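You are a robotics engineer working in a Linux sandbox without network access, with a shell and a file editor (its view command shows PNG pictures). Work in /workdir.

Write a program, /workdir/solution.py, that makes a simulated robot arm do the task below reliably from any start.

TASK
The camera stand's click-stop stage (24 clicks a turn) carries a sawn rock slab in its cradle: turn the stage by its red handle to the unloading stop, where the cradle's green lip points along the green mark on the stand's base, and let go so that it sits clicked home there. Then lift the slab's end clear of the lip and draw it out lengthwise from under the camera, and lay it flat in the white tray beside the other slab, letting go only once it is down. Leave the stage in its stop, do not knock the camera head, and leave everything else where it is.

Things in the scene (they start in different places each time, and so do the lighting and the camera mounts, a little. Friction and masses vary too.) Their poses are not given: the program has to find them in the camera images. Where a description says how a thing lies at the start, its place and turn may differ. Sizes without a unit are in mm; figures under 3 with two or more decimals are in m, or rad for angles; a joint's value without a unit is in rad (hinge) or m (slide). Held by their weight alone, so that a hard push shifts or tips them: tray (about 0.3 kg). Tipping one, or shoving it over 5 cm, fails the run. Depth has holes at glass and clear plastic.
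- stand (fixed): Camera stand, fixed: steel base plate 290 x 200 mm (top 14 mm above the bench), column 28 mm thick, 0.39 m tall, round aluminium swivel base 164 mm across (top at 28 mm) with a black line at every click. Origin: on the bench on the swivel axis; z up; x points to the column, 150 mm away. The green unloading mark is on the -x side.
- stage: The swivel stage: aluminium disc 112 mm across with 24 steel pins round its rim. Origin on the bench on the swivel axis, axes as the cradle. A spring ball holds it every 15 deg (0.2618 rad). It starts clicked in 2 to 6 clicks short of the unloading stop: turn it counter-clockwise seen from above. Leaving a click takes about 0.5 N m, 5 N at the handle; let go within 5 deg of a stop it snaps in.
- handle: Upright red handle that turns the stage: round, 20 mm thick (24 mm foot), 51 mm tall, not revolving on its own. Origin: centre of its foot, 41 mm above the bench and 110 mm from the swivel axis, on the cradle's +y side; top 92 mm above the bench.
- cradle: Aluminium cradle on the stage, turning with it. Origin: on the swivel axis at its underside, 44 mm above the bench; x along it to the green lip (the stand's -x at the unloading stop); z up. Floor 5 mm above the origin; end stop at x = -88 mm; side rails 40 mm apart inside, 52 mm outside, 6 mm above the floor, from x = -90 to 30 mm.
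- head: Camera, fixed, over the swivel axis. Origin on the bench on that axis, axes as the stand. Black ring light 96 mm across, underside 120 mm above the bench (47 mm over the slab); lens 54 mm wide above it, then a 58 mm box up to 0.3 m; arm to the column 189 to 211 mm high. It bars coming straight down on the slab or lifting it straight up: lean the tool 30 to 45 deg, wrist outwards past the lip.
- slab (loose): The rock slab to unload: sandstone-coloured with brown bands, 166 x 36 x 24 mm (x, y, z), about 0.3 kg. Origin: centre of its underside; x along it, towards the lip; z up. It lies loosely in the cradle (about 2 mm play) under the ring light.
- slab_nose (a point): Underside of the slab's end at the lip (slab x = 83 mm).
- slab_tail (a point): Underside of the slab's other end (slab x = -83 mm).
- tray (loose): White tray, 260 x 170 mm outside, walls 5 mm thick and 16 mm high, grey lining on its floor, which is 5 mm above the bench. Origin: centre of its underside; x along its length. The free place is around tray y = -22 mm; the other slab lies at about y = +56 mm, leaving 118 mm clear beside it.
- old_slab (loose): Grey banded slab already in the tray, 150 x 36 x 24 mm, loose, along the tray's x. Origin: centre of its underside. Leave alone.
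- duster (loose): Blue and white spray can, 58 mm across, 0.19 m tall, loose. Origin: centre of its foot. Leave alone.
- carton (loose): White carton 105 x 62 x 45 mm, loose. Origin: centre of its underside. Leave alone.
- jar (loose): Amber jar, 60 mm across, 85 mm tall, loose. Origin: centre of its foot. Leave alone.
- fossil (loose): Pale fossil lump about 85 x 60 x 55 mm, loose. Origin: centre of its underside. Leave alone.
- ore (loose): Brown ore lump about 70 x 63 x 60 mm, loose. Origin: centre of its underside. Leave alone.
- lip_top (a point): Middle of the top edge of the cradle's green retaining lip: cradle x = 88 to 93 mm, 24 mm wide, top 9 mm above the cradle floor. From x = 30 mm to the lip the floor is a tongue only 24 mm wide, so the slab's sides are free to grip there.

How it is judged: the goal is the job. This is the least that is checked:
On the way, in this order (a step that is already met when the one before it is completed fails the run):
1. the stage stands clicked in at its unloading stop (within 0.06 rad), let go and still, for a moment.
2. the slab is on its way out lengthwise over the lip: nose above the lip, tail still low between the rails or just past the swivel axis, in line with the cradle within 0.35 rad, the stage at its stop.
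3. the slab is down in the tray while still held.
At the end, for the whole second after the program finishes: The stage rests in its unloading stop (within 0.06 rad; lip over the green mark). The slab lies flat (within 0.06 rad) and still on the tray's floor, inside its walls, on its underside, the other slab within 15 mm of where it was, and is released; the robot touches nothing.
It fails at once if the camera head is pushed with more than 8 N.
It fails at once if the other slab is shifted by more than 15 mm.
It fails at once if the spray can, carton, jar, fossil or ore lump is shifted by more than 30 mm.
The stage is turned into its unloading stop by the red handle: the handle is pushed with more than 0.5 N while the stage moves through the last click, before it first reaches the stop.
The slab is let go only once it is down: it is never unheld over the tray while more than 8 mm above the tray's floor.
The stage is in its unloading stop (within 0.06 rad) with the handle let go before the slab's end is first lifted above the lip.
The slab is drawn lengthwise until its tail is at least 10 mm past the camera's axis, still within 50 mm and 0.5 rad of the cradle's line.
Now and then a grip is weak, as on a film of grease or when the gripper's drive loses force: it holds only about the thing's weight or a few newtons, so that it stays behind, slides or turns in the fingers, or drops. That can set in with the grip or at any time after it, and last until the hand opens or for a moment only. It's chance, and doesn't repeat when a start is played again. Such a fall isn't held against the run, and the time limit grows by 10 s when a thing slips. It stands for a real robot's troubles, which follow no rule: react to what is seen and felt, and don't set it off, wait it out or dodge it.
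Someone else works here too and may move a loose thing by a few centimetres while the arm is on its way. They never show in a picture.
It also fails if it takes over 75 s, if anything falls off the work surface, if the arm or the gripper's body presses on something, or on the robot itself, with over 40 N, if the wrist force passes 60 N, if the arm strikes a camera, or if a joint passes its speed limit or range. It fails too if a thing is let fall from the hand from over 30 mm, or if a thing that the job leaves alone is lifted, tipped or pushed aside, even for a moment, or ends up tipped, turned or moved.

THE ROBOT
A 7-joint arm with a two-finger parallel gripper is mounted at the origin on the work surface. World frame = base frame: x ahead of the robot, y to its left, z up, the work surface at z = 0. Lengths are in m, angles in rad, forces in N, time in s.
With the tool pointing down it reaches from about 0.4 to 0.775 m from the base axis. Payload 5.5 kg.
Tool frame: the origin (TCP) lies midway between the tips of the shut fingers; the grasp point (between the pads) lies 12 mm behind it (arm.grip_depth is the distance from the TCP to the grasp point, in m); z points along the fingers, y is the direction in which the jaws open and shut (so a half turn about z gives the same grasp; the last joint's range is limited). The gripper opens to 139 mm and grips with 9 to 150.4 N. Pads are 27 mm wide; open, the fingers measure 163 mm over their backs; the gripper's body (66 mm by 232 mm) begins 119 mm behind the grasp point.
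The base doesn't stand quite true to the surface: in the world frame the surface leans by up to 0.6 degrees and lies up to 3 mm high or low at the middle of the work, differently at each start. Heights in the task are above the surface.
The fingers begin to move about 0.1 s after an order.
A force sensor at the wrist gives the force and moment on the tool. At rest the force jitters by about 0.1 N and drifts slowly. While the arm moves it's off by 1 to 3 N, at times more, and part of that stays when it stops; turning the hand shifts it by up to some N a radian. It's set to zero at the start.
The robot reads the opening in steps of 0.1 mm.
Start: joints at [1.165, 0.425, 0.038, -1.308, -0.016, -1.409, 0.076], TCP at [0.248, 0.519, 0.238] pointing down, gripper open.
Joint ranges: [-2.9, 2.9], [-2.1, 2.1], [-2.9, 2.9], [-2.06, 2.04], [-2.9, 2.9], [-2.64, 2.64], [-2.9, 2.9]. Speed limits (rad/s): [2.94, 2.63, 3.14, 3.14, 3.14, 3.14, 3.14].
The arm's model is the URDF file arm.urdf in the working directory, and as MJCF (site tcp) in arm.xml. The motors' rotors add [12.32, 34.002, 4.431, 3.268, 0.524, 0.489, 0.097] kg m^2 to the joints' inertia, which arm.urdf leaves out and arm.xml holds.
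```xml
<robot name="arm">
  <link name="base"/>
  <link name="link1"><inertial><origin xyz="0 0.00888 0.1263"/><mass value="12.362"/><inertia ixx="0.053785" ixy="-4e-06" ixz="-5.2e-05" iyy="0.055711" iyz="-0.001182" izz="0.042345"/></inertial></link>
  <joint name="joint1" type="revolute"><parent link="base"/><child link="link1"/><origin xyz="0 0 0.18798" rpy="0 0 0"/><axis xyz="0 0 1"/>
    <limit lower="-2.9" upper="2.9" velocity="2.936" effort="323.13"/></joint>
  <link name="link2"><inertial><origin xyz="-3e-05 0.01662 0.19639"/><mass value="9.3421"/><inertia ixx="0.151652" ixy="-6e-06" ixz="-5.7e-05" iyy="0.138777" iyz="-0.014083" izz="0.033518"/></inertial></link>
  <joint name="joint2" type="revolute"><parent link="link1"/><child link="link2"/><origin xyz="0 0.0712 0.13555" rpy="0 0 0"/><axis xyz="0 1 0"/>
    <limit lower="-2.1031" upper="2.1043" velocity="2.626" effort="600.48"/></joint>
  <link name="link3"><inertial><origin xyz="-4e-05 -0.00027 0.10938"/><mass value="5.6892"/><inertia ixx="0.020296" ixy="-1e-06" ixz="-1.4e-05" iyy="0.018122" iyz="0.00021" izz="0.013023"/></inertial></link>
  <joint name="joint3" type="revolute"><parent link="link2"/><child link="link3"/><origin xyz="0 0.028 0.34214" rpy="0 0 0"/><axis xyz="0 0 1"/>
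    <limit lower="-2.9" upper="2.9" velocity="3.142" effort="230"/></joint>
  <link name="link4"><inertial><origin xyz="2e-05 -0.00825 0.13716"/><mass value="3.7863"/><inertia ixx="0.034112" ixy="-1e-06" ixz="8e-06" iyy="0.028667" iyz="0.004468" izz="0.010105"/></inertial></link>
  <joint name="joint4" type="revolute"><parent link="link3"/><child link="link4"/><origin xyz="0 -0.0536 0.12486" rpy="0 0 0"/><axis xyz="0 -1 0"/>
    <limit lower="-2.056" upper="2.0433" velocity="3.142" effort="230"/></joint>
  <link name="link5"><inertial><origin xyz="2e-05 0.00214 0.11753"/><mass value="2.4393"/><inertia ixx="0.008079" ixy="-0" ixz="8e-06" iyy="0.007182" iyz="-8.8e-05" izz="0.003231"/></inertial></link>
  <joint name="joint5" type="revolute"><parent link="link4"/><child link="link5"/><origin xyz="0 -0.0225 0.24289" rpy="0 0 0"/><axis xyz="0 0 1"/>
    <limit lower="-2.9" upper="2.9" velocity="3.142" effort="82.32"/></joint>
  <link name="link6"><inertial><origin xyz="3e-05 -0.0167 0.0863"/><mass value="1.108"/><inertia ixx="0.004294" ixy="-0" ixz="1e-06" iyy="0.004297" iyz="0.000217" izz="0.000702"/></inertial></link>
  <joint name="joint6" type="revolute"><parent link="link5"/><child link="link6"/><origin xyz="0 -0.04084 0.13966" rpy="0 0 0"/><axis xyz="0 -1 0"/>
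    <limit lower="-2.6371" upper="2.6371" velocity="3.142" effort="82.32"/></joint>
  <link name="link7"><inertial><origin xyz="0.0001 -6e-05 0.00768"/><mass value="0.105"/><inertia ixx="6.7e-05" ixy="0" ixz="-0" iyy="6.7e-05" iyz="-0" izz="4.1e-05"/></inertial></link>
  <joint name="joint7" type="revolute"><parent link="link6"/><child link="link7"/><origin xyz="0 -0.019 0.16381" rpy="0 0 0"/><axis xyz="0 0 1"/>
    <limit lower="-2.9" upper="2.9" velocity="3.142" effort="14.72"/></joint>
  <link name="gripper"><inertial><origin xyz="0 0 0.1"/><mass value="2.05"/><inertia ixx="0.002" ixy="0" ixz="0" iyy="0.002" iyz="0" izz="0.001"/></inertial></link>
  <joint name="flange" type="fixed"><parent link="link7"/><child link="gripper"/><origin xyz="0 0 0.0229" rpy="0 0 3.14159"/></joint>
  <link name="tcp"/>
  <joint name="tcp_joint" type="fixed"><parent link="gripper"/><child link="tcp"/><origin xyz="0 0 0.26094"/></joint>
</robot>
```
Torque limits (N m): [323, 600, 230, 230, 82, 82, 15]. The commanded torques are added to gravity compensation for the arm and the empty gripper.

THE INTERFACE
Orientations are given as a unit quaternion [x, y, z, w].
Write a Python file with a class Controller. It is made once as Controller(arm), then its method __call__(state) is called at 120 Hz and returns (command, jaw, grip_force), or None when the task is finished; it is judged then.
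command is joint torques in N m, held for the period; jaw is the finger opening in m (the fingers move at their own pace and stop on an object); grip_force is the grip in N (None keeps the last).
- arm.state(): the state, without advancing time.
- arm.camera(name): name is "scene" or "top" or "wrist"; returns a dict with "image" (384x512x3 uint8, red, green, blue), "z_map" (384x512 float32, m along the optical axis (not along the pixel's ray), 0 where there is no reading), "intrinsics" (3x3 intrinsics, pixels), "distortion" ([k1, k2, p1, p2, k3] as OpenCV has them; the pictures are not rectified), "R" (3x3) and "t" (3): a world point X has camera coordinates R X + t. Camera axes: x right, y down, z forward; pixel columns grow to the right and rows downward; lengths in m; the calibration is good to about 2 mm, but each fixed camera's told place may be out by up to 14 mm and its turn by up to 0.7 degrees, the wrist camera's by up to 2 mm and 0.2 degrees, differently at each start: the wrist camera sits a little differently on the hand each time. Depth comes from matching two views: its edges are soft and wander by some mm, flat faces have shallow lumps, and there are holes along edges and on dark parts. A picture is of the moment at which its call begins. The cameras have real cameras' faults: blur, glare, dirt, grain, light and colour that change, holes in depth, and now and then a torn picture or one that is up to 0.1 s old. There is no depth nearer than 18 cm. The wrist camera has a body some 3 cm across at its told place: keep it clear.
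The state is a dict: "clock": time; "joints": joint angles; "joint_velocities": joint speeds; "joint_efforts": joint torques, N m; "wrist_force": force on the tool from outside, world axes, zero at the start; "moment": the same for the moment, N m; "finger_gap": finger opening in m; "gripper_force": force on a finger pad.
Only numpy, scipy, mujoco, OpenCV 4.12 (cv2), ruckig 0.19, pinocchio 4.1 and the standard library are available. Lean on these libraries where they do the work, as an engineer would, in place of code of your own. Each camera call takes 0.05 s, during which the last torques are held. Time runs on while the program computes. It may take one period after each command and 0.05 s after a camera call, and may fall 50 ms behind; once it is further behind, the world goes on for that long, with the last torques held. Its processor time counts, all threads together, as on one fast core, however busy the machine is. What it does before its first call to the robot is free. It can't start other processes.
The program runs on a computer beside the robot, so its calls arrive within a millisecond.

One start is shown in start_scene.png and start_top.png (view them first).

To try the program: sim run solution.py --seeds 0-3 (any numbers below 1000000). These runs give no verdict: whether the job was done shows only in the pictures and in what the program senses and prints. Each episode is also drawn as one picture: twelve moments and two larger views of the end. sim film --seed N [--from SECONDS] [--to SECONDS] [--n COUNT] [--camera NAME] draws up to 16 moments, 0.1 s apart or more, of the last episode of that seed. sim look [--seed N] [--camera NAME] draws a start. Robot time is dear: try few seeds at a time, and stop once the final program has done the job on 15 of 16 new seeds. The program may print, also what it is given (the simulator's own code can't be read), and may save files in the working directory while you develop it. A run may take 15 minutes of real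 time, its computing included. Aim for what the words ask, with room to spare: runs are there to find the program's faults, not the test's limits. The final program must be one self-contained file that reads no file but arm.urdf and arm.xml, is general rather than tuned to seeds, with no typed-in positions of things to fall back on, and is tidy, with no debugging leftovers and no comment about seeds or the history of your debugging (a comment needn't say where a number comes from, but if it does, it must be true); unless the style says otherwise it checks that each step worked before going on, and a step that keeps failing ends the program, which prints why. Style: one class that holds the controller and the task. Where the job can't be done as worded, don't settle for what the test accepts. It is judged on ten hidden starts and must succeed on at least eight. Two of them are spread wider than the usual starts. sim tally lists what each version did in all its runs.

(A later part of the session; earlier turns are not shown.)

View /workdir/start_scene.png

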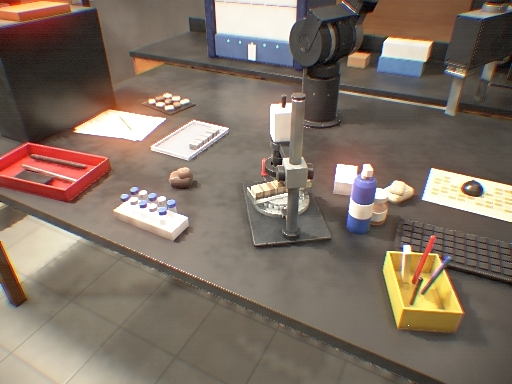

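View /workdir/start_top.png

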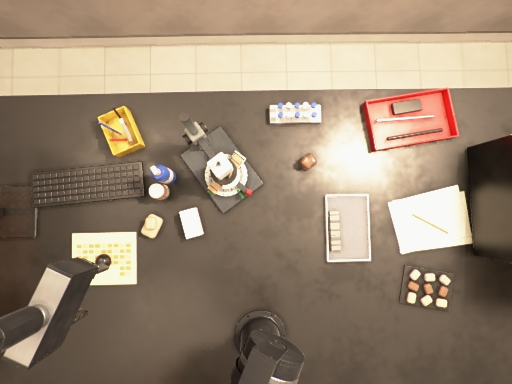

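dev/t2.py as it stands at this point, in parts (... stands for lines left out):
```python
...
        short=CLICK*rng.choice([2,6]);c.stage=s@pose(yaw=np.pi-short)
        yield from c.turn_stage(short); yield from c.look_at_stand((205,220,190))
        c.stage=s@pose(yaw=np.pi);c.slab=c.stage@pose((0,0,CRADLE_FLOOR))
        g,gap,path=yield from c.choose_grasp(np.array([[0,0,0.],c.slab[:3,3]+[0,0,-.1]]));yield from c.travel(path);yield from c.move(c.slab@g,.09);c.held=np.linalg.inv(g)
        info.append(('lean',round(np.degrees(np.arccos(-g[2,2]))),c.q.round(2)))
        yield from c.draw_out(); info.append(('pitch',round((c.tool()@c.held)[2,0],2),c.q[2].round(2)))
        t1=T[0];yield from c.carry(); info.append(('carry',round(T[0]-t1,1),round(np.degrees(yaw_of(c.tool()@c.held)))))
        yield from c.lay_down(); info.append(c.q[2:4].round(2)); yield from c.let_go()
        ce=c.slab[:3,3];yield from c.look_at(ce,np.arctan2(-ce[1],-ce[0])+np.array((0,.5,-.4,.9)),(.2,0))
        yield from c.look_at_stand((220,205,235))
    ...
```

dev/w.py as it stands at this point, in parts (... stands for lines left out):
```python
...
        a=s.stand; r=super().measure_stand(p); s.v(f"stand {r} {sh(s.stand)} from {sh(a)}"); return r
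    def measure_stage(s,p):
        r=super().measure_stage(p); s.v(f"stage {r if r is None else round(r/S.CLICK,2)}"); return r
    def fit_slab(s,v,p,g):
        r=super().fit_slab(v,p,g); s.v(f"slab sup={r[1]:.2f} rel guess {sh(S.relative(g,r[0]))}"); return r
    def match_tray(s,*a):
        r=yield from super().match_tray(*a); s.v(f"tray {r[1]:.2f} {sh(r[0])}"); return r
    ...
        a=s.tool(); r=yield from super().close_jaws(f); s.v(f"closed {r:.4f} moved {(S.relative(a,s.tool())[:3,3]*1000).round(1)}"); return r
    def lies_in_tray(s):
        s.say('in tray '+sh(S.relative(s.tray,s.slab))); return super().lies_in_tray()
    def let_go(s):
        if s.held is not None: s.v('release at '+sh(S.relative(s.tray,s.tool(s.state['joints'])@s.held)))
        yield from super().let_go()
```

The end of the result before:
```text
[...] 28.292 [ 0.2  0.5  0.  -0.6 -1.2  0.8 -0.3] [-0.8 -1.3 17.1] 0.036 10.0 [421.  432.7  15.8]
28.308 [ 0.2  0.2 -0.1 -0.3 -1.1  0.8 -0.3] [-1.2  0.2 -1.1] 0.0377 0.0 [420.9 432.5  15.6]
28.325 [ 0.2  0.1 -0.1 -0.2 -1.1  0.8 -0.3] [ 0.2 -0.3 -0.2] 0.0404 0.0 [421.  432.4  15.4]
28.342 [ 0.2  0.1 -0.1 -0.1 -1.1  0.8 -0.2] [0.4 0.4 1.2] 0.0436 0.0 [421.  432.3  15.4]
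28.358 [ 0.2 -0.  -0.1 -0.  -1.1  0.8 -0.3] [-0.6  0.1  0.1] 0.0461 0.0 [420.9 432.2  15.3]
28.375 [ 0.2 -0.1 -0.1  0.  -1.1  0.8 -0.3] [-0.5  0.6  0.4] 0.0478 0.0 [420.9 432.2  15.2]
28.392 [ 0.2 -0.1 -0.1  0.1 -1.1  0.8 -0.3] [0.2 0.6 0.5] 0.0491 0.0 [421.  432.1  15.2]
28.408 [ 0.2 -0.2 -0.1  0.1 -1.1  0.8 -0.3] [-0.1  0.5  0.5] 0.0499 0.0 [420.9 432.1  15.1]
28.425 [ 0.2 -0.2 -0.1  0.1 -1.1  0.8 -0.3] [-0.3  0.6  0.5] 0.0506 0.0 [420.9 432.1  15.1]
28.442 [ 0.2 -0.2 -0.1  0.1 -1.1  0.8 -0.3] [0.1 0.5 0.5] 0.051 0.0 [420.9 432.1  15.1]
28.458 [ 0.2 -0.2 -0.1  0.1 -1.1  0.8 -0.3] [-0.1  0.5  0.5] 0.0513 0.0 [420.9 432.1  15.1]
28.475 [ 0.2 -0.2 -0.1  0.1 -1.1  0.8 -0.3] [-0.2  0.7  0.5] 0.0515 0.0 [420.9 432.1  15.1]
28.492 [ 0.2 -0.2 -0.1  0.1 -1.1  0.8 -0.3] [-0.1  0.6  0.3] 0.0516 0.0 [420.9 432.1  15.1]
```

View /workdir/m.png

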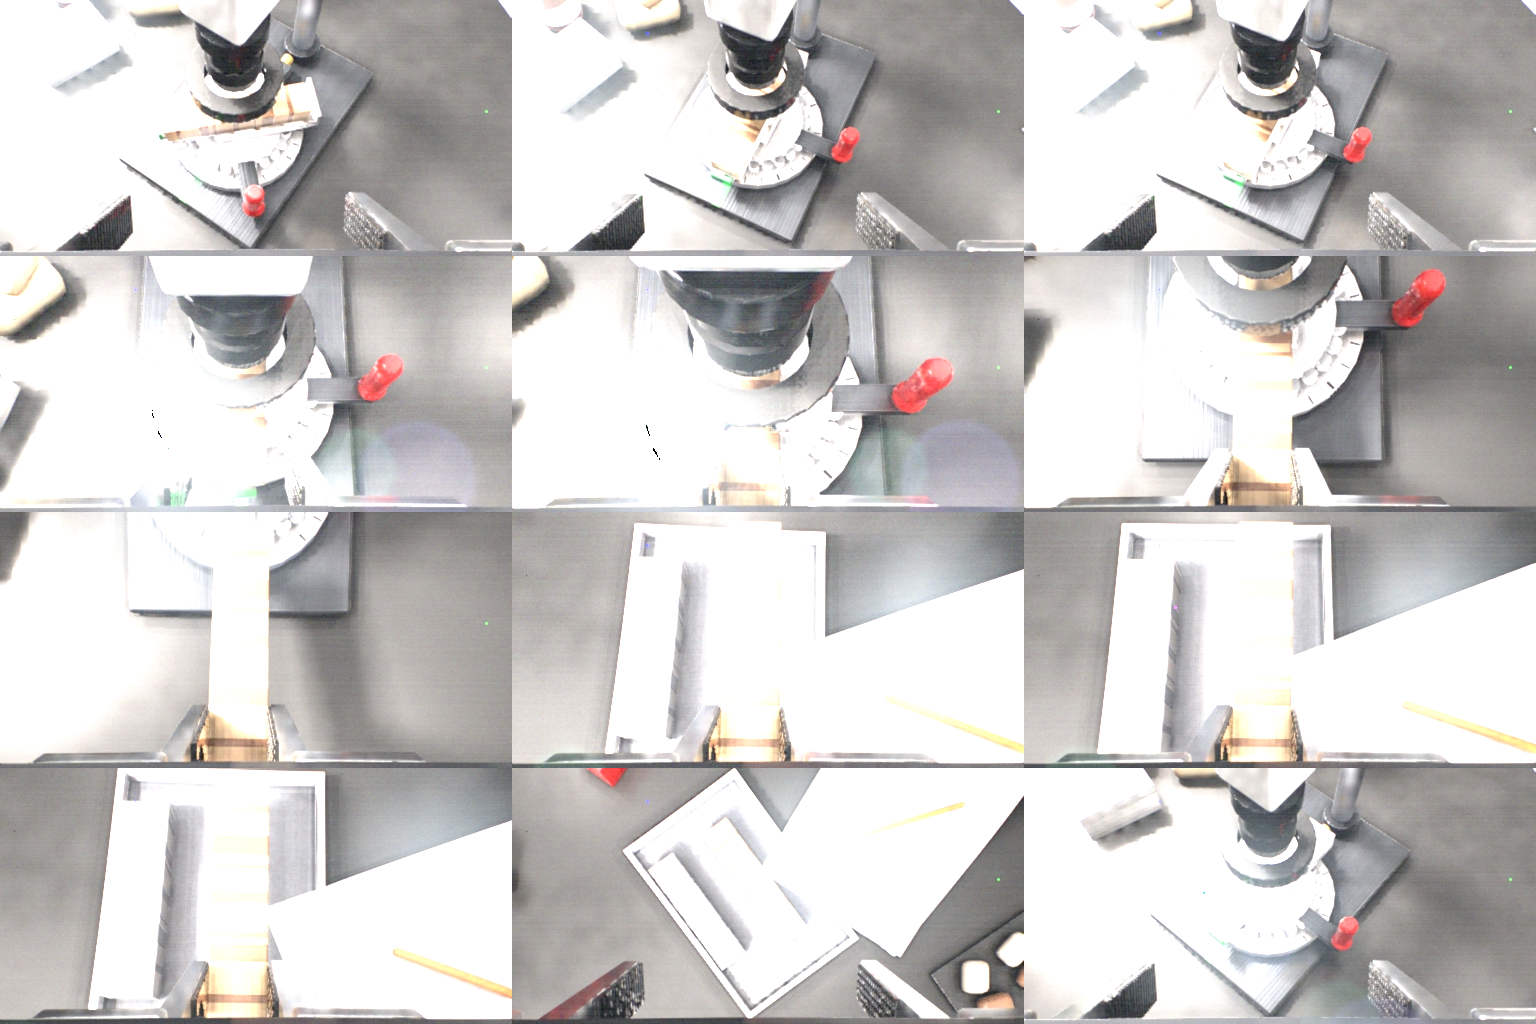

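```bash
cd /workdir; python - <<'E'
s=open('solution.py').read()
def rep(a,b):
    global s
    assert s.count(a)==1,a
    s=s.replace(a,b)
def section(a,b,t):
    global s
    i=s.index('    def '+a+'('); j=s.index('    def '+b+'(') if b else len(s)
    s=s[:i]+t.lstrip('\n')+('\n' if b else '')+s[j:]
rep('''        def cost(p):
            return (0.5 * p[2] ** 2 + (p[2] - q[2]) ** 2 + 60 * max(0, -1.93 - p[3]) ** 2
                    + 4 * max(0, 0.5 + p[5]) ** 2 + 4 * max(0, abs(p[6]) - 2.5) ** 2)
''','''        length = max(0.005, np.linalg.norm(goal[:3, 3] - self.tool(q)[:3, 3]))

        def cost(p):
            change = abs(p[2] - q[2])
            return (0.5 * p[2] ** 2 + change ** 2 + 0.02 * change / length
                    + 60 * max(0, -1.93 - p[3]) ** 2 + 4 * max(0, 0.5 + p[5]) ** 2
                    + 4 * max(0, abs(p[6]) - 2.5) ** 2)
''')
rep("steps = 1 + int(max(np.linalg.norm(move) / 0.02, np.linalg.norm(turn) / 0.08))","steps = 1 + int(max(np.linalg.norm(move) / 0.015, np.linalg.norm(turn) / 0.06, 6 / len(goals)))")
rep('''        options = self.postures(goals[-1], q)
        for end in options[:4]:''','''        for end in self.postures(goals[-1], q)[:6]:''')
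section('obstacles','wait','''
    def is_clear(self, path, gap, margin, held=None, with_stage=True):
        """Whether the hand, and the slab at `held` in it, keep `margin` from all known things."""
        obstacles = np.vstack([self.clutter, out_of(self.stand, self.stand_points)])
        if with_stage and self.stage is not None:
            obstacles = np.vstack([obstacles, out_of(self.stage, self.stage_points)])
        hand = hand_shapes(gap)
        for q in path:
            near = into(self.tool(q), obstacles)
            near = near[np.hypot(near[:, 0], near[:, 1]) < 0.18]
            if np.any(distance(near, hand) < margin):
                return False
            if held is not None and np.any(distance(into(held, near), SLAB) < margin):
                return False
        return True
''')
rep('''        """Run a joint path at up to `speed` m/s; returns whether it got to the end.
''','''        """Run a joint path at up to `speed` m/s; returns whether it got to the end.
''')
rep("force += 0.3 * (","force += 0.4 * (")
rep('''                self.qd, self.qdd = np.zeros((2, 7))
                yield
''','''                self.qd, self.qdd = np.zeros((2, 7))
                if not finished:
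                    self.q = self.state["joints"].copy()
                yield
''')
rep('''rest_force, across = self.state["wrist_force"].copy(), [self.tool()[:3, 1]]''','''rest_force = self.state["wrist_force"].copy()''')
rep('''- rest_force, across)''','''- rest_force, np.eye(3))''')

section('fit_slab','slab_guesses','''
    def fit_slab(self, view, points, guess, in_jaws=False):
        """Fit the slab near `guess`; returns its pose and the share of its top that is confirmed.

        Between the jaws it can only slide and pitch.
        """
        slab = guess
        for band, scale in ((0.012, 0.003), (0.004, 0.001)):
            local = into(slab, points)
            near = (distance(local, SLAB) < band) & (local[:, 2] > 0.009)
            if near.sum() < 150:
                return guess, 0.0
            free = [2, 4] if in_jaws else [1, 2, 3, 4, 5]
            slab = self.fit(thin(points[near], 1000), SLAB, slab, free, (scale,))[0]
            if not in_jaws:
                slab = slab @ self.centre_line(into(slab, points[near]))
            # The ends fix the place along its length: slide it to where the camera sees its top.
            along = np.arange(-0.14, 0.1401, 0.001)
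            excess = self.depth_excess(view, out_of(slab, self.slab_top(along))).reshape(len(along), -1)
            votes = (np.abs(excess) < 0.0035).mean(1) - (excess > 0.0035).mean(1)
            window = np.ones(round(2 * SLAB_HALF / 0.001) + 1)
            support = np.convolve(votes, window / len(window), "valid")
            shifts = np.convolve(along, window / len(window), "valid")
            best = np.argmax(support - 0.02 * np.abs(shifts))
            slab = slab @ pose((shifts[best], 0, 0))
        return slab, support[best]

    @staticmethod
    def centre_line(local):
        """Correction that centres the slab on those strips of its top that are seen whole."""
        top = local[np.abs(local[:, 2] - SLAB_HEIGHT) < 0.003]
        middles = []
        for x in np.arange(-0.075, 0.076, 0.01):
            strip = top[np.abs(top[:, 0] - x) < 0.005, 1]
            if len(strip) > 20 and abs(np.ptp(strip) - SLAB_WIDTH) < 0.005:
                middles.append((x, (strip.min() + strip.max()) / 2))
        if len(middles) < 5:
            return np.eye(4)
        slope, offset = np.polyfit(*np.transpose(middles), 1)
        return pose((0, offset, 0), slope)
''')

section('turn_stage','set_stage','''
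    def plan_turn(self, short):
        """Paths to the handle, onto it, round its arc and off it again."""
        stop, count = -np.pi / 2, 3 + int(abs(short) / 0.08)

        def grip_pose(angle, twist, lean):
            spot = (HANDLE_RADIUS * np.cos(angle), HANDLE_RADIUS * np.sin(angle), 0.075)
            return self.stand @ tool_pose(spot, angle + twist, lean) @ pose((0, 0, self.arm.grip_depth))

        # Turning the tool less than the stage saves reach at both ends of the arc.
        for lag, lead, lean in itertools.product((0, 0.3, 0.6), (0, 0.3, 0.55), (0.33, 0.22)):
            twists = np.linspace(min(lead, abs(short) - lag), -lag, count)
            arc = [grip_pose(angle, twist, lean)
                   for angle, twist in zip(np.linspace(stop - short, stop, count), twists)]
            paths = self.plan_legs([[arc[0] @ BACK_OFF], arc[:1], arc[1:], [arc[-1] @ BACK_OFF]])
            yield
            if (paths and self.is_clear(paths[0], HANDLE_GAP, 0.008)
                    and self.is_clear(np.vstack(paths[1:]), HANDLE_GAP, 0.015, with_stage=False)):
                return paths
        raise RuntimeError("the handle's arc is out of reach")

    def turn_stage(self, short):
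        """Grip the handle, turn the stage by `short` and let go."""
        def across_arc():
            spoke = (self.tool()[:3, 3] - self.stand[:3, 3]) * (1, 1, 0)
            return [spoke / np.linalg.norm(spoke), self.stand[:3, 2]]

        approach, onto, arc, _ = yield from self.plan_turn(short)
        self.jaw = HANDLE_GAP
        yield from self.travel(approach)
        if (yield from self.follow(onto, 0.12, force_limit=10)):
            if 0.015 < (yield from self.close_jaws(HANDLE_GRIP)) < 0.028:
                self.stage = None
                yield from self.follow(arc, 0.08, force_limit=30, soft=across_arc)
                yield from self.wait(0.15)
        yield from self.let_go(HANDLE_GAP)
''')
rep('''HOVER_HEIGHT = 0.06
''','''HANDLE_GAP, RELEASE_GAP = 0.056, 0.052
BACK_OFF = pose((0, 0, -0.055))
HOVER_HEIGHT = 0.055
''')
rep("np.radians([32, 30, 26, 22, 42])            ","np.radians([32, 30, 26, 22, 18, 42])        ")
rep('''        self.clutter = np.zeros((0, 3))
''','''        self.way = None                     # the joint path on which the slab was last carried
        self.clutter = np.zeros((0, 3))
''')
rep('''TRAY_HALF, TRAY_WALL =''','''SLAB_CORNERS = surface_points(SLAB, 1.0)
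TRAY_HALF, TRAY_WALL =''')
section('on_stage',None,'''
    def on_stage(self, slab):
        """Whether the slab is in line with the cradle and at least partly over it."""
        local = relative(self.stage, slab)
        x, y, z = local[:3, 3]
        return -0.02 < x < 0.175 and abs(y) < 0.025 and z > 0.02 and abs(local[1, 0]) < 0.3

    def find_slab(self):
        """Measure the loose slab, expected near where it was last known; returns the points seen."""
        centre = self.slab[:3, 3]
        near_stand = np.linalg.norm(into(self.stand, centre)[:2]) < 0.2
        outward = yaw_of(self.stage) + 0.43 if near_stand else np.arctan2(-centre[1], -centre[0])
        for attempt in range(TRIES):
            yield from self.look_at(np.r_[centre[:2], 0.05], outward + np.roll((0, 0.5, -0.4, 0.9), -attempt),
                                    (0.58, 0.35) if near_stand else (0.2, 0.0))
            view = yield from self.depth_view("wrist", 3)
            points = self.cloud(view)
            found = []
            for guess in (self.slab, *self.slab_guesses(points, centre)):
                yield
                slab, support = self.fit_slab(view, points, guess)
                under_ring = self.on_stage(slab) and slab[2, 3] > self.stage[2, 3] + 0.04
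                if (support > (0.2 if under_ring else 0.6) and slab[2, 2] > 0.7
                        and into(self.bench, out_of(slab, SLAB_CORNERS))[:, 2].min() > -0.005
                        and not self.is_old_slab(view, slab)):
                    found.append((support, slab))
            if found:
                self.slab = max(found, key=lambda item: item[0])[1]
                return points
        raise RuntimeError("cannot find the slab lying on its underside")

    def drawing_poses(self, slab, end_pitch):
        """Slab poses, leg by leg, that raise its nose over the lip and draw it out of the cradle."""
        local = relative(self.stage, slab @ pose((-SLAB_HALF, 0, 0)))
        tail_x, tail_y, tail_z = local[:3, 3]
        pitch = np.arcsin(local[2, 0])
        floor = np.clip(tail_z, CRADLE_FLOOR - 0.003, CRADLE_FLOOR + 0.003)

        def at(x, rise, nose_up):
            tail = pose((x, tail_y, floor + rise), yaw_of(local), -max(nose_up, pitch + 0.02))
            return self.stage @ tail @ pose((SLAB_HALF, 0, 0))

        stops = [(-0.015, 0.005, 0.13), (0.018, 0.005, 0.18),
                 (0.045, 0.013, (0.18 + end_pitch) / 2), (0.072, 0.022, end_pitch)]
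        places, rises, pitches = np.transpose([(-0.078, 0.004, 0.075)] + stops)
        legs = [[at(tail_x, np.interp(tail_x, places, rises), np.interp(tail_x, places, pitches))]]
        # It pauses for a look while the slab would still rest safely on the lip if it had to.
        for part in (stops[:1], stops[1:]):
            legs.append([at(*stop) for stop in part if stop[0] > tail_x + 0.005])
        return [leg for leg in legs if leg]

    def plan_drawing(self, slab, held, q):
        to_tool = np.linalg.inv(held)
        for end_pitch in (0.18, 0.26, 0.34, 0.42):
            paths = self.plan_legs([[goal @ to_tool for goal in leg]
                                    for leg in self.drawing_poses(slab, end_pitch)], q)
            yield
            if paths and self.is_clear(np.vstack(paths), SLAB_WIDTH, 0.004, with_stage=False):
                return paths
        return None

    def grasp_options(self):
        """Slab pose (its nose is the end by the wrist), grasp in its frame and opening, best first."""
        if self.on_stage(self.slab):
            slab = self.slab if self.slab[:3, 0] @ self.stage[:3, 0] > 0 else self.slab @ pose(yaw=np.pi)
            along = np.clip(0.06 - into(self.stage, slab[:3, 3])[0], 0, 0.06)
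            options = itertools.product([along], CRADLE_LEANS + min(0, np.arcsin(slab[2, 0])), [0.06], [0])
        else:
            slab = self.slab if self.slab[:3, 0] @ self.tool()[:3, 0] < 0 else self.slab @ pose(yaw=np.pi)
            options = itertools.product((0, 0.025, -0.025, 0.055, -0.055), (0, -0.25, 0.25, 0.5, -0.5),
                                        (0.06, 0.046), (0, np.pi))
        for along, lean, gap, flip in options:
            tip = (along - self.arm.grip_depth * np.sin(lean), 0,
                   TIP_CLEARANCE + 0.0135 * abs(np.sin(lean)))
            yield slab @ pose(yaw=flip), tool_pose(tip, 0, lean), gap

    def choose_grasp(self, points):
        """A grasp with room for the hand and reach for the rest; also the opening and the way to it."""
        others = points[np.linalg.norm(points - self.slab[:3, 3], axis=1) < 0.22]
        others = thin(others[distance(into(self.slab, others), SLAB) > 0.004], 12000)
        for slab, grasp, gap in self.grasp_options():
            yield
            goal, held = slab @ grasp, np.linalg.inv(grasp)
            if np.sum(distance(into(goal, others), hand_shapes(gap)) < 0.001) > 3:
                continue
            paths = self.plan_legs([[goal @ BACK_OFF], [goal]])
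            if not (paths and self.is_clear(paths[0], gap, 0.006) and self.is_clear(paths[1], gap, 0.001)
                    and any(self.can_rest(rest, held) for rest in self.resting_poses(slab))):
                continue
            if self.on_stage(slab):
                # Leave reach in hand for the closer look that follows.
                further = slab @ pose((0.005, 0, 0))
                starts = self.postures(further @ grasp, paths[1][-1])
                if not (starts and (yield from self.plan_drawing(further, held, starts[0]))):
                    continue
            self.slab = slab
            return grasp, gap, paths[0]
        raise RuntimeError("there is no room to grip the slab")

    def pick_slab(self, points):
        """Grip the slab that was just found; returns whether it is in the hand."""
        grasp, gap, approach = yield from self.choose_grasp(points)
        self.jaw = gap
        yield from self.travel(approach)
        view = yield from self.depth_view("wrist", 2)
        slab, support = self.fit_slab(view, self.cloud(view), self.slab)
        yield
        if support < 0.15 or np.linalg.norm(slab[:3, 3] - self.slab[:3, 3]) > 0.01:
            return False
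        local = relative(self.stage, slab)
        if self.on_stage(slab) and abs(yaw_of(local)) < 0.05 and local[0, 3] < 0.1:
            # Between the rails, the cradle gives the slab's direction better than the picture does.
            slab = self.stage @ pose(local[:3, 3], 0, -np.arcsin(local[2, 0]))
        self.slab = slab
        onto = self.plan([slab @ grasp])
        if onto is None:
            return False
        if (yield from self.follow(onto, 0.09, force_limit=8)):
            yield from self.close_jaws(SLAB_GRIP)
            if not self.grip_lost():
                self.held = np.linalg.inv(grasp)
                if (yield from self.measure_held())[0] is not None:
                    return True
        yield from self.let_go()
        return False

    def dropped(self):
        return abs(self.state["finger_gap"] - SLAB_WIDTH) > 0.005

    def grip_lost(self):
        return self.dropped() or self.state["gripper_force"] < 0.3 * self.grip_force

    def measure_held(self):
        """Measure the slab in the hand; returns the view (None if not found) and whether it is firm."""
        top = self.slab_top(np.arange(-0.08, 0.08, 0.005))
        pads = pose((0, 0, -self.arm.grip_depth))
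        swung = [pads @ pose(pitch=angle) @ relative(pads, self.held)
                 for angle in sorted(np.arange(-1.0, 0.5, 0.025), key=abs)]
        for _ in range(2):
            view = yield from self.depth_view("wrist", 2)
            tool = self.tool(self.state["joints"])
            votes = [np.sum(np.abs(self.depth_excess(view, out_of(tool @ guess, top))) < 0.004)
                     for guess in swung]
            slab, support = self.fit_slab(view, self.cloud(view), tool @ swung[np.argmax(votes)], True)
            yield
            if support > 0.15 and not self.dropped():
                change = relative(self.held, relative(tool, slab))
                self.held = self.held @ change
                return view, abs(change[2, 0]) < 0.025 and abs(change[0, 3]) < 0.01 and not self.grip_lost()
        return None, False

    def slip_alarm(self):
        """Alarm for `follow`: the grip fails, or the camera sees the slab move in the jaws."""
        top = out_of(self.held, self.slab_top(np.arange(-0.07, 0.05, 0.01)))
        due, doubts = self.state["clock"] + 0.3, 0

        def alarm():
            nonlocal due, doubts
            if self.state["clock"] >= due:
                tool = self.tool(self.state["joints"])
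                excess = self.depth_excess(self.picture("wrist"), out_of(tool, top))
                doubts = doubts + 1 if np.sum(excess > 0.009) > len(top) / 4 else 0
                due = self.state["clock"] + (0.04 if doubts else 0.25)
            return doubts > 1 or self.grip_lost()

        return alarm

    def let_go(self, gap=RELEASE_GAP):
        """Open the fingers and back away."""
        tool = self.tool()
        if self.held is not None:
            self.slab = tool @ self.held
        yield from self.open_jaws(gap)
        for goal in (tool @ BACK_OFF, shifted(tool, (0, 0, 0.04))):
            path = self.plan([goal])
            if path is not None and self.is_clear(path, gap, 0.003, with_stage=False):
                return (yield from self.travel(path, 0.17))
        raise RuntimeError("cannot back away after letting go")

    def over_tray(self, slab):
        near = into(self.tray, out_of(slab, self.slab_top(np.linspace(-SLAB_HALF, SLAB_HALF, 9))))
        return np.any(np.all(np.abs(near[:, :2]) < TRAY_HALF + 0.035, axis=1))

    def way_to_support(self):
        """Path, or None if none is needed, to where a slipping slab can be lowered and left."""
        tool = self.tool()
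        slab = tool @ self.held
        tail = out_of(slab, np.array([-SLAB_HALF, 0, 0]))
        if self.on_stage(slab):
            overhang = into(self.stage, tail)[0] + 0.025
            return self.plan([shifted(tool, -overhang * self.stage[:3, 0])]) if overhang > 0.015 else None
        if not self.over_tray(slab):
            return None
        if np.all(np.abs(into(self.tray, tail)[:2] - (0, FREE_PLACE_Y)) < (0.125, 0.045)):
            level = pose(tool[:3, 3], yaw_of(slab)) @ pose((-into(slab, tool[:3, 3])[0], 0, 0))
            for rest in self.resting_poses(slab, flips=(0,)):
                goal = pose((*rest[:2, 3], level[2, 3]), yaw_of(rest)) @ relative(level, tool)
                path = self.plan([goal])
                if path is not None:
                    return path
        elif self.way is not None:
            behind = self.way[:np.linalg.norm(self.way - self.q, axis=1).argmin()]
            back = [self.q]
            for q in behind[::-1]:
                back.append(q)
                if not self.over_tray(self.tool(q) @ self.held):
                    break
            return np.array(back) if len(back) > 1 else None
        return None

    def set_down(self):
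        """After a slip, put the slab down and let go; returns whether it was held until down."""
        if not self.dropped() and (yield from self.measure_held())[0] is not None:
            path = self.way_to_support()
            if path is not None:
                yield from self.follow(path, 0.08, force_limit=10, alarm=self.dropped)
        # Once one end touches, a light grip acts as a hinge and lets the rest follow.
        for speed in (0.035, 0.025):
            tool = self.tool()
            drop = into(self.bench, tool[:3, 3])[2] - 0.002 - 0.0135 * np.hypot(*tool[:2, 2])
            if self.dropped() or drop < 0.002:
                break
            goals = (shifted(tool, (0, 0, -drop)) @ pose(pitch=-upright) for upright in (0, 0.15, 0.3))
            path = next((path for path in map(self.plan, ([goal] for goal in goals)) if path is not None), None)
            if path is None:
                raise RuntimeError("cannot reach to put the slipping slab down")
            yield from self.follow(path, speed, force_limit=6, alarm=self.dropped)
            self.grip_force = 10.0
            yield from self.wait(0.2)
        kept = not self.dropped()
        yield from self.let_go()
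        return kept

    def draw_out(self):
        """Draw the slab out over the lip; returns whether it is still held firmly."""
        paths = yield from self.plan_drawing(self.tool() @ self.held, self.held, self.q)
        if paths is None:
            return False
        for path in paths:
            first = path is paths[0]
            if not (yield from self.follow(path, 0.04 if first else 0.1, force_limit=14,
                                           soft=lambda: [self.stage[:3, 1]], alarm=self.grip_lost)):
                return False
            if (not first or len(paths) == 1) and not (yield from self.measure_held())[1]:
                return False
        return True

    def lift_off(self):
        """Raise a slab that was gripped away from the cradle; returns whether it came along."""
        tool = self.tool()
        lowest = into(self.bench, out_of(tool @ self.held, SLAB_CORNERS))[:, 2].min()
        path = self.plan([shifted(tool, (0, 0, max(0.02, HOVER_HEIGHT - lowest)))])
        if path is None or not (yield from self.follow(path, 0.12, force_limit=14, alarm=self.grip_lost)):
            return False
        return (yield from self.measure_held())[1]

    def resting_poses(self, slab, across=FREE_PLACE_Y, flips=(0, np.pi)):
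        """Slab poses on the tray's floor: square and central first, turned end for end last."""
        nearest = 0 if slab[:3, 0] @ self.tray[:3, 0] > 0 else np.pi
        return [self.tray @ pose((0, across, TRAY_FLOOR), nearest + flip) @ pose((-along, 0, 0), skew)
                for flip in flips for skew in (0, 0.12, -0.12) for along in (0, 0.022)]

    def can_rest(self, rest, held):
        """Whether the arm reaches a resting pose, with some room for the tray being elsewhere."""
        goal = rest @ np.linalg.inv(held)
        return all(self.postures(shifted(goal, offset * rest[:3, 0]), self.q) for offset in (0.012, -0.012))

    def plan_carrying(self):
        """Paths that take the slab, as low as is safe, to hover over a reachable resting place."""
        tool, to_tool = self.tool(), np.linalg.inv(self.held)
        height = into(self.bench, (tool @ self.held)[:3, 3])[2]
        rests = self.resting_poses(tool @ self.held)
        for rest in sorted(rests, key=lambda rest: not self.can_rest(rest, self.held)):
            hover = shifted(rest @ to_tool, (0, 0, HOVER_HEIGHT))
            for level, straight in itertools.product((0, 0.13, 0.23), (True, False)):
                yield
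                up = self.plan_legs([[shifted(tool, (0, 0, level - height))]] if level > height else [])
                if up is None:
                    continue
                q = up[-1][-1] if up else self.q
                over = shifted(hover, (0, 0, max(0, level - HOVER_HEIGHT)))
                across = self.plan([over], q) if straight else self.plan_swing(over, q)
                if across is None or not self.is_clear(np.vstack(up + [across])[2:], SLAB_WIDTH, 0.008, self.held):
                    continue
                corners = np.vstack([out_of(self.tool(p) @ self.held, SLAB_CORNERS) for p in across])
                if into(self.bench, corners)[:, 2].min() < OLD_SLAB_TOP + 0.01:
                    continue
                down = self.plan_legs([[hover]] if level else [], across[-1])
                if down is not None:
                    return up + [across] + down
        return None

    def carry(self):
        """Bring the slab over the tray; returns whether it got there firmly held."""
        paths = yield from self.plan_carrying()
        if paths is None:
            return False
        self.way = np.vstack([path[:-1] for path in paths])
        for path in paths:
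            if not (yield from self.follow(path, 0.22, force_limit=14, alarm=self.slip_alarm())):
                return False
        return True

    def measure_tray(self, view):
        """Update the tray's pose; returns the tray y of the middle of its free strip, or None."""
        points = self.cloud(view)
        points = points[distance(into(self.tool(self.state["joints"]) @ self.held, points), SLAB) > 0.008]
        guess = self.bench @ pose((*self.tray[:2, 3], 0), yaw_of(self.tray))
        change, score = yield from self.match_tray(into(guess, points), np.array([-0.21, -0.18]), (0.42, 0.36),
                                                   0.003, np.radians(np.arange(-24, 25, 2)))
        if score < 0.2:
            return None
        tray = guess @ change
        local = into(tray, points)
        inside = local[np.all(np.abs(local[:, :2]) < TRAY_HALF - 0.011, axis=1)]
        floor = inside[np.abs(inside[:, 2] - TRAY_FLOOR) < 0.005, 2]
        taken = inside[np.abs(inside[:, 2] - OLD_SLAB_TOP) < 0.005, 1]
        if len(floor) < 500 or len(taken) < 200:
            return None
        self.tray = tray @ pose((0, 0, np.median(floor) - TRAY_FLOOR))
        low, high = np.percentile(taken[np.abs(taken - np.median(taken)) < 0.035], (2, 98))
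        wall = TRAY_HALF[1] - TRAY_WALL
        return (low - wall) / 2 if low + high > 0 else (high + wall) / 2

    def lay_down(self):
        """Lower the slab into the tray until it is felt to be down; returns whether it is."""
        for _ in range(2 * TRIES):
            view, firm = yield from self.measure_held()
            if not firm:
                return False
            across = yield from self.measure_tray(view)
            if across is None:
                higher = self.plan([shifted(self.tool(), (0, 0, 0.03))])
                if higher is not None:
                    yield from self.follow(higher, 0.15, alarm=self.grip_lost)
                continue
            for rest in self.resting_poses(self.tool() @ self.held, across, flips=(0,)):
                goal = rest @ np.linalg.inv(self.held)
                paths = self.plan_legs([[shifted(goal, (0, 0, rise))] for rise in (0.036, 0.004, -0.008)])
                if paths:
                    break
            else:
                if not (yield from self.carry()):
                    return False
                continue
            line_up, descent, touch = paths
            correction = np.linalg.norm(self.tool(line_up[-1])[:3, 3] - self.tool()[:3, 3])
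            if not (yield from self.follow(line_up, 0.15, force_limit=12, alarm=self.grip_lost)):
                return False
            # Descend only where a fresh look agrees with the one before.
            if correction > 0.01:
                continue
            if not (yield from self.follow(descent, 0.07, force_limit=8, alarm=self.grip_lost)):
                return False
            yield from self.wait(0.1)
            untouched = yield from self.follow(touch, 0.006, force_limit=4, alarm=self.grip_lost)
            return not untouched and not self.grip_lost()
        raise RuntimeError("cannot make out a free place in the tray")

    def lies_in_tray(self):
        local = relative(self.tray, self.slab)
        return (np.all(np.abs(out_of(local, SLAB_CORNERS)[:, :2]) < TRAY_HALF - TRAY_WALL + 0.002)
                and local[2, 2] > np.cos(0.045) and abs(local[2, 3] - TRAY_FLOOR) < 0.004)

    def bring_to_tray(self):
        """Take the gripped slab to the tray and let go; returns whether it was held until down."""
        self.way = None
        lifted = yield from (self.draw_out() if self.on_stage(self.slab) else self.lift_off())
        if lifted and (yield from self.carry()) and (yield from self.lay_down()):
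            yield from self.let_go()
            return True
        self.say("the slab slipped, or its way is barred: putting it down to grip it afresh")
        return (yield from self.set_down())

    def unload(self):
        """Move the slab until it is seen to lie in the tray after being laid there."""
        self.slab, laid = self.stage @ pose((0, 0, CRADLE_FLOOR)), False
        for attempt in range(TRIES + 1):
            points = yield from self.find_slab()
            if laid and self.lies_in_tray():
                self.say("the slab lies in the tray")
                return
            if attempt < TRIES:
                gripped = yield from self.pick_slab(points)
                self.say("gripped the slab" if gripped else "did not get a grip on the slab")
                laid = gripped and (yield from self.bring_to_tray())
        raise RuntimeError("the slab keeps failing to get into the tray")

    def run(self):
        yield from self.survey()
        yield from self.come_over()
        rough = self.stand
        short = yield from self.read_stage((215, 200, 230), refit=True)
        correction = self.stand[:3, 3] - rough[:3, 3]
        self.tray, self.clutter = shifted(self.tray, correction), self.clutter + correction
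        yield from self.set_stage(short)
        yield from self.unload()
        if self.state["clock"] < LAST_CHECK_BY:
            yield from self.set_stage((yield from self.read_stage((220, 205, 235))))
''')
rep("TRIES = 4\n","TRIES = 4\nLAST_CHECK_BY = 70.0                                            # s; any later would overrun the limit\n")
i=s.index('    def move(');j=s.index('    def travel(');s=s[:i]+s[j:]
open('solution.py','w').write(s)
t=open('dev/t2.py').read()
t=t.replace("yield from c.move(c.slab@g,.09)","yield from c.travel(c.plan([c.slab@g]))").replace("yield from c.draw_out();","assert (yield from c.draw_out()),'draw';").replace("yield from c.carry();","assert (yield from c.carry()),'carry';").replace("yield from c.lay_down();","c.grip_lost=lambda:False;yield from c.lay_down();").replace("except RuntimeError","except (RuntimeError,AssertionError)")
open('dev/t2.py','w').write(t)
t=open('dev/w.py').read()
t=t.replace("def fit_slab(s,v,p,g):","def fit_slab(s,v,p,g,*a):").replace("fit_slab(v,p,g)","fit_slab(v,p,g,*a)").replace("def let_go(s):","def let_go(s,*a):").replace("super().let_go()","super().let_go(*a)")
open('dev/w.py','w').write(t)
E
python dev/t2.py 200 1 > t2.log; grep FAIL t2.log; grep -o "'lean', [0-9]*" t2.log | sort | uniq -c; awk '{print}' t2.log | grep -o "ok [0-9.]* [0-9.]*" | sort -k2 -n | tail -3
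sim run dev/w.py --seeds 1-3
```

```text
      3 'lean', 18
      5 'lean', 22
     15 'lean', 26
      9 'lean', 30
    184 'lean', 32
ok 28.5 0.5
ok 29.8 0.5
ok 29.9 0.6
seed 1: ran (32.57 s, 0.61 s of it while the program computed)
  peaks (forces smoothed over 0.04 s; joint_speed as a share of its limit): {'wrist_N': 11.64, 'joint_speed': 0.54}
  printed:
      0.8 s  tray 0.50 [ 571. -269.    0.] ypr [0. 0. 0.]
      4.6 s  stand True [611.3 141.2  -1.4] ypr [0.961 0.006 0.007] from [601.1 155.9   0. ] ypr [0.975 0.    0.   ]
      4.8 s  stage 4.04
      4.8 s  turning the stage by 4.0 clicks
      6.5 s  follow v=0.12 ok=True dF=1.7 err=0.0016 gap=0.0560 gf=0
      7.2 s  closed 0.0187 moved [-0.4  1.1 -0.3]
      9.1 s  follow v=0.08 ok=True dF=16.5 err=0.0060 gap=0.0187 gf=25
     10.5 s  follow v=0.17 ok=True dF=2.5 err=0.0028 gap=0.0560 gf=0
     12.0 s  stage -0.06
     12.0 s  the stage is in its unloading stop
     12.5 s  slab sup=0.41 rel guess [-0.   0.4  0.2] ypr [ 0.008  0.002 -0.002]
     12.5 s  slab sup=0.51 rel guess [44.2 -6.5 -0.1] ypr [-0.213 -0.     0.007]
     13.8 s  slab sup=0.37 rel guess [-1.1 -1.1 -0.5] ypr [ 0.003 -0.003 -0.004]
     15.0 s  follow v=0.09 ok=True dF=2.4 err=0.0011 gap=0.0600 gf=0
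     15.7 s  closed 0.0356 moved [ 0.1  0.4 -0.3]
     15.9 s  slab sup=0.34 rel guess [-0.  -0.   1.4] ypr [ 0.     0.027 -0.   ]
     16.0 s  gripped the slab
     16.8 s  follow v=0.04 ok=True dF=3.0 err=0.0019 gap=0.0356 gf=80
     18.0 s  follow v=0.1 ok=True dF=1.9 err=0.0016 gap=0.0356 gf=80
     18.3 s  slab sup=0.72 rel guess [-1.  -0.  -0.2] ypr [-0.    -0.005  0.   ]
     19.7 s  follow v=0.1 ok=True dF=2.0 err=0.0030 gap=0.0356 gf=80
     19.9 s  slab sup=0.96 rel guess [ 1. -0.  0.] ypr [0. 0. 0.]
     21.9 s  follow v=0.22 ok=True dF=3.9 err=0.0016 gap=0.0356 gf=80
     22.1 s  slab sup=0.96 rel guess [-0.   0.  -0.1] ypr [ 0.    -0.001 -0.   ]
     22.4 s  tray 0.59 [1.5 1.5 0. ] ypr [0. 0. 0.]
     22.4 s  across -0.020866663843580192 [ 582.7 -282.1   -0.4] ypr [ 0.     0.009 -0.001]
     23.0 s  follow v=0.15 ok=True dF=1.9 err=0.0013 gap=0.0356 gf=80
     23.2 s  slab sup=0.96 rel guess [-0.  0.  0.] ypr [0. 0. 0.]
     23.5 s  tray 0.60 [-1.5  1.5  0. ] ypr [-0.035  0.     0.   ]
     23.5 s  across -0.02141559696761077 [ 581.2 -280.6   -0.4] ypr [-0.035  0.009 -0.001]
     23.9 s  follow v=0.15 ok=True dF=1.1 err=0.0015 gap=0.0356 gf=80
     24.8 s  follow v=0.07 ok=True dF=1.7 err=0.0011 gap=0.0356 gf=80
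     26.1 s  follow v=0.006 ok=False dF=17.3 err=0.0015 gap=0.0356 gf=80
     26.1 s  release at [  0.4 -21.4   4.3] ypr [ 3.141  0.001 -0.001]
     27.2 s  follow v=0.17 ok=True dF=2.6 err=0.0017 gap=0.0520 gf=0
     29.1 s  slab sup=0.96 rel guess [-2.  -1.4  0.2] ypr [-0.018  0.001 -0.001]
     29.1 s  slab sup=0.96 rel guess [ 0.   0.1 -0.3] ypr [-0.003  0.001  0.   ]
     29.1 s  slab sup=0.77 rel guess [-0.1 -0.2 -0.3] ypr [-0.001  0.    -0.   ]
     29.1 s  in tray [  2.4 -20.    4.5] ypr [ 3.122  0.002 -0.001]
     29.1 s  the slab lies in the tray
     31.3 s  stage -0.03
     31.3 s  the stage is in its unloading stop
     31.3 s  saved r6860
seed 2: ran (35.36 s, 0.65 s of it while the program computed)
  peaks (forces smoothed over 0.04 s; joint_speed as a share of its limit): {'wrist_N': 10.24, 'joint_speed': 0.54}
  printed:
      0.8 s  tray 0.41 [ 427. -473.    0.] ypr [0. 0. 0.]
      4.9 s  stand True [535.   21.4  -2.2] ypr [ 0.65  -0.006  0.005] from [546.3  24.8   0. ] ypr [0.653 0.    0.   ]
      5.0 s  stage 6.01
      5.0 s  turning the stage by 6.0 clicks
      7.0 s  follow v=0.12 ok=True dF=2.9 err=0.0015 gap=0.0560 gf=0
      7.7 s  closed 0.0187 moved [-0.1  0.6  0. ]
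     10.3 s  follow v=0.08 ok=True dF=15.5 err=0.0058 gap=0.0187 gf=25
     11.7 s  follow v=0.17 ok=True dF=2.2 err=0.0019 gap=0.0560 gf=0
     13.1 s  stage -0.04
     13.1 s  the stage is in its unloading stop
     13.7 s  slab sup=0.39 rel guess [0.  1.9 0.3] ypr [0.006 0.004 0.001]
     14.9 s  slab sup=0.36 rel guess [-1.1 -0.5 -0.6] ypr [ 0.006 -0.003  0.003]
     16.0 s  follow v=0.09 ok=True dF=1.6 err=0.0011 gap=0.0600 gf=0
     16.6 s  closed 0.0356 moved [-0.  0.  0.]
     16.9 s  slab sup=0.32 rel guess [ 0.  -0.   0.2] ypr [0.    0.002 0.   ]
     16.9 s  gripped the slab
     17.8 s  follow v=0.04 ok=True dF=4.8 err=0.0013 gap=0.0356 gf=80
     18.9 s  follow v=0.1 ok=True dF=2.4 err=0.0009 gap=0.0356 gf=80
     19.2 s  slab sup=0.71 rel guess [-0.  -0.  -0.3] ypr [ 0.    -0.004 -0.   ]
     20.6 s  follow v=0.1 ok=True dF=1.8 err=0.0015 gap=0.0356 gf=80
     20.9 s  slab sup=0.96 rel guess [ 1. -0. -0.] ypr [ 0. -0. -0.]
     23.3 s  follow v=0.22 ok=True dF=4.1 err=0.0011 gap=0.0356 gf=80
     23.6 s  slab sup=0.96 rel guess [ 1.  -0.  -0.1] ypr [ 0.  0. -0.]
     23.8 s  tray 0.58 [13.5  7.5  0. ] ypr [0.07 0.   0.  ]
     23.8 s  across -0.02080571139463338 [ 429.3 -468.8   -5.3] ypr [ 0.07  -0.002  0.007]
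     24.5 s  follow v=0.15 ok=True dF=1.6 err=0.0021 gap=0.0356 gf=80
     24.8 s  slab sup=0.96 rel guess [-0. -0.  0.] ypr [ 0.    -0.001 -0.   ]
     25.1 s  tray 0.55 [-10.5   1.5   0. ] ypr [-0.035  0.     0.   ]
     25.1 s  across -0.021134576089604597 [ 418.7 -468.1   -5.4] ypr [ 0.035 -0.002  0.008]
     25.6 s  follow v=0.15 ok=True dF=1.8 err=0.0009 gap=0.0356 gf=80
     25.8 s  slab sup=0.96 rel guess [ 0. -0.  0.] ypr [-0.     0.001 -0.   ]
     26.1 s  tray 0.59 [-1.5 -1.5  0. ] ypr [0.035 0.    0.   ]
     26.1 s  across -0.020743258911041125 [ 417.2 -469.6   -5.4] ypr [ 0.07  -0.002  0.007]
     26.5 s  follow v=0.15 ok=True dF=1.7 err=0.0012 gap=0.0356 gf=80
     27.4 s  follow v=0.07 ok=True dF=1.8 err=0.0009 gap=0.0356 gf=80
     28.7 s  follow v=0.006 ok=False dF=14.6 err=0.0008 gap=0.0356 gf=80
     28.7 s  release at [  0.2 -21.    4.3] ypr [3.141 0.001 0.   ]
     29.8 s  follow v=0.17 ok=True dF=2.1 err=0.0015 gap=0.0520 gf=0
     31.9 s  slab sup=0.96 rel guess [-1.  -0.6  0.2] ypr [ 0.001 -0.001 -0.003]
     31.9 s  slab sup=0.97 rel guess [ 0.  -0.  -0.3] ypr [-0.004 -0.    -0.008]
     32.0 s  slab sup=0.79 rel guess [-0.1 -0.  -0.3] ypr [ 0.003 -0.001  0.001]
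     32.0 s  in tray [  2.8 -20.4   4.4] ypr [ 3.141 -0.    -0.   ]
     32.0 s  the slab lies in the tray
     34.1 s  stage -0.02
     34.1 s  the stage is in its unloading stop
     34.1 s  saved r2682
seed 3: ran (33.85 s, 0.57 s of it while the program computed)
  peaks (forces smoothed over 0.04 s; joint_speed as a share of its limit): {'wrist_N': 11.5, 'joint_speed': 0.54}
  printed:
      0.8 s  tray 0.46 [ 529. -401.    0.] ypr [0.279 0.    0.   ]
      5.0 s  stand True [561.1 -77.9  -2.4] ypr [ 0.829 -0.007 -0.004] from [564.5 -86.3   0. ] ypr [0.845 0.    0.   ]
      5.1 s  stage 6.01
      5.1 s  turning the stage by 6.0 clicks
      7.3 s  follow v=0.12 ok=True dF=2.0 err=0.0014 gap=0.0560 gf=0
      7.9 s  closed 0.0188 moved [-0.2  1.  -0.4]
     10.5 s  follow v=0.08 ok=True dF=15.5 err=0.0057 gap=0.0188 gf=25
     11.9 s  follow v=0.17 ok=True dF=2.3 err=0.0031 gap=0.0560 gf=0
     13.3 s  stage -0.05
     13.3 s  the stage is in its unloading stop
     13.9 s  slab sup=0.41 rel guess [1.  0.1 0. ] ypr [ 0.    -0.001  0.004]
     15.2 s  slab sup=0.37 rel guess [-1.1 -0.  -0.4] ypr [-0.005  0.003 -0.002]
     16.3 s  follow v=0.09 ok=True dF=2.0 err=0.0012 gap=0.0600 gf=0
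     17.1 s  closed 0.0355 moved [ 0.1  0.  -0.2]
     17.3 s  slab sup=0.32 rel guess [-0.  -0.   1.4] ypr [-0.     0.025  0.   ]
     17.3 s  gripped the slab
     18.2 s  follow v=0.04 ok=True dF=2.0 err=0.0010 gap=0.0355 gf=80
     19.4 s  follow v=0.1 ok=True dF=2.0 err=0.0014 gap=0.0355 gf=80
     19.6 s  slab sup=0.71 rel guess [-0.  -0.  -0.2] ypr [ 0.    -0.004  0.   ]
     21.0 s  follow v=0.1 ok=True dF=2.4 err=0.0025 gap=0.0355 gf=80
     21.3 s  slab sup=0.95 rel guess [ 1.  0. -0.] ypr [-0.    -0.001 -0.   ]
     22.9 s  follow v=0.22 ok=True dF=3.3 err=0.0017 gap=0.0355 gf=80
     23.1 s  slab sup=0.94 rel guess [ 0.   0.  -0.1] ypr [-0.     0.001 -0.   ]
     23.4 s  tray 0.59 [4.5 4.5 0. ] ypr [-0.035  0.     0.   ]
     23.4 s  across -0.020716402604968244 [ 528.6 -387.    -3.1] ypr [ 0.244 -0.008  0.001]
     24.0 s  follow v=0.15 ok=True dF=1.6 err=0.0012 gap=0.0355 gf=80
     24.3 s  slab sup=0.95 rel guess [ 0. -0. -0.] ypr [ 0. -0.  0.]
     24.6 s  tray 0.59 [-1.5  1.5  0. ] ypr [-0.035  0.     0.   ]
     24.6 s  across -0.021340967458920012 [ 526.8 -385.9   -3.1] ypr [ 0.209 -0.008  0.001]
     24.9 s  follow v=0.15 ok=True dF=2.0 err=0.0015 gap=0.0355 gf=80
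     25.9 s  follow v=0.07 ok=True dF=1.5 err=0.0011 gap=0.0355 gf=80
     27.2 s  follow v=0.006 ok=False dF=16.8 err=0.0010 gap=0.0355 gf=80
     27.2 s  release at [  0.3 -21.4   4.1] ypr [ 3.141  0.001 -0.   ]
     28.3 s  follow v=0.17 ok=True dF=2.5 err=0.0017 gap=0.0520 gf=0
     30.3 s  slab sup=0.96 rel guess [-3.   0.1  0.1] ypr [-0.015  0.003  0.   ]
     30.3 s  slab sup=0.97 rel guess [-0.   0.3 -0.3] ypr [-0.005  0.    -0.001]
     30.4 s  slab sup=0.78 rel guess [ 0.  -0.3 -0.3] ypr [-0.002 -0.001 -0.011]
     30.4 s  in tray [  3.9 -21.6   4.2] ypr [ 3.125  0.004 -0.   ]
     30.4 s  the slab lies in the tray
     32.5 s  stage -0.02
     32.5 s  the stage is in its unloading stop
     32.5 s  saved r70
seed 1 drawn, picture: /workdir/pics/film_25_1.png
seed 2 drawn, picture: /workdir/pics/film_25_2.png
seed 3 drawn, picture: /workdir/pics/film_25_3.png
3 run
```

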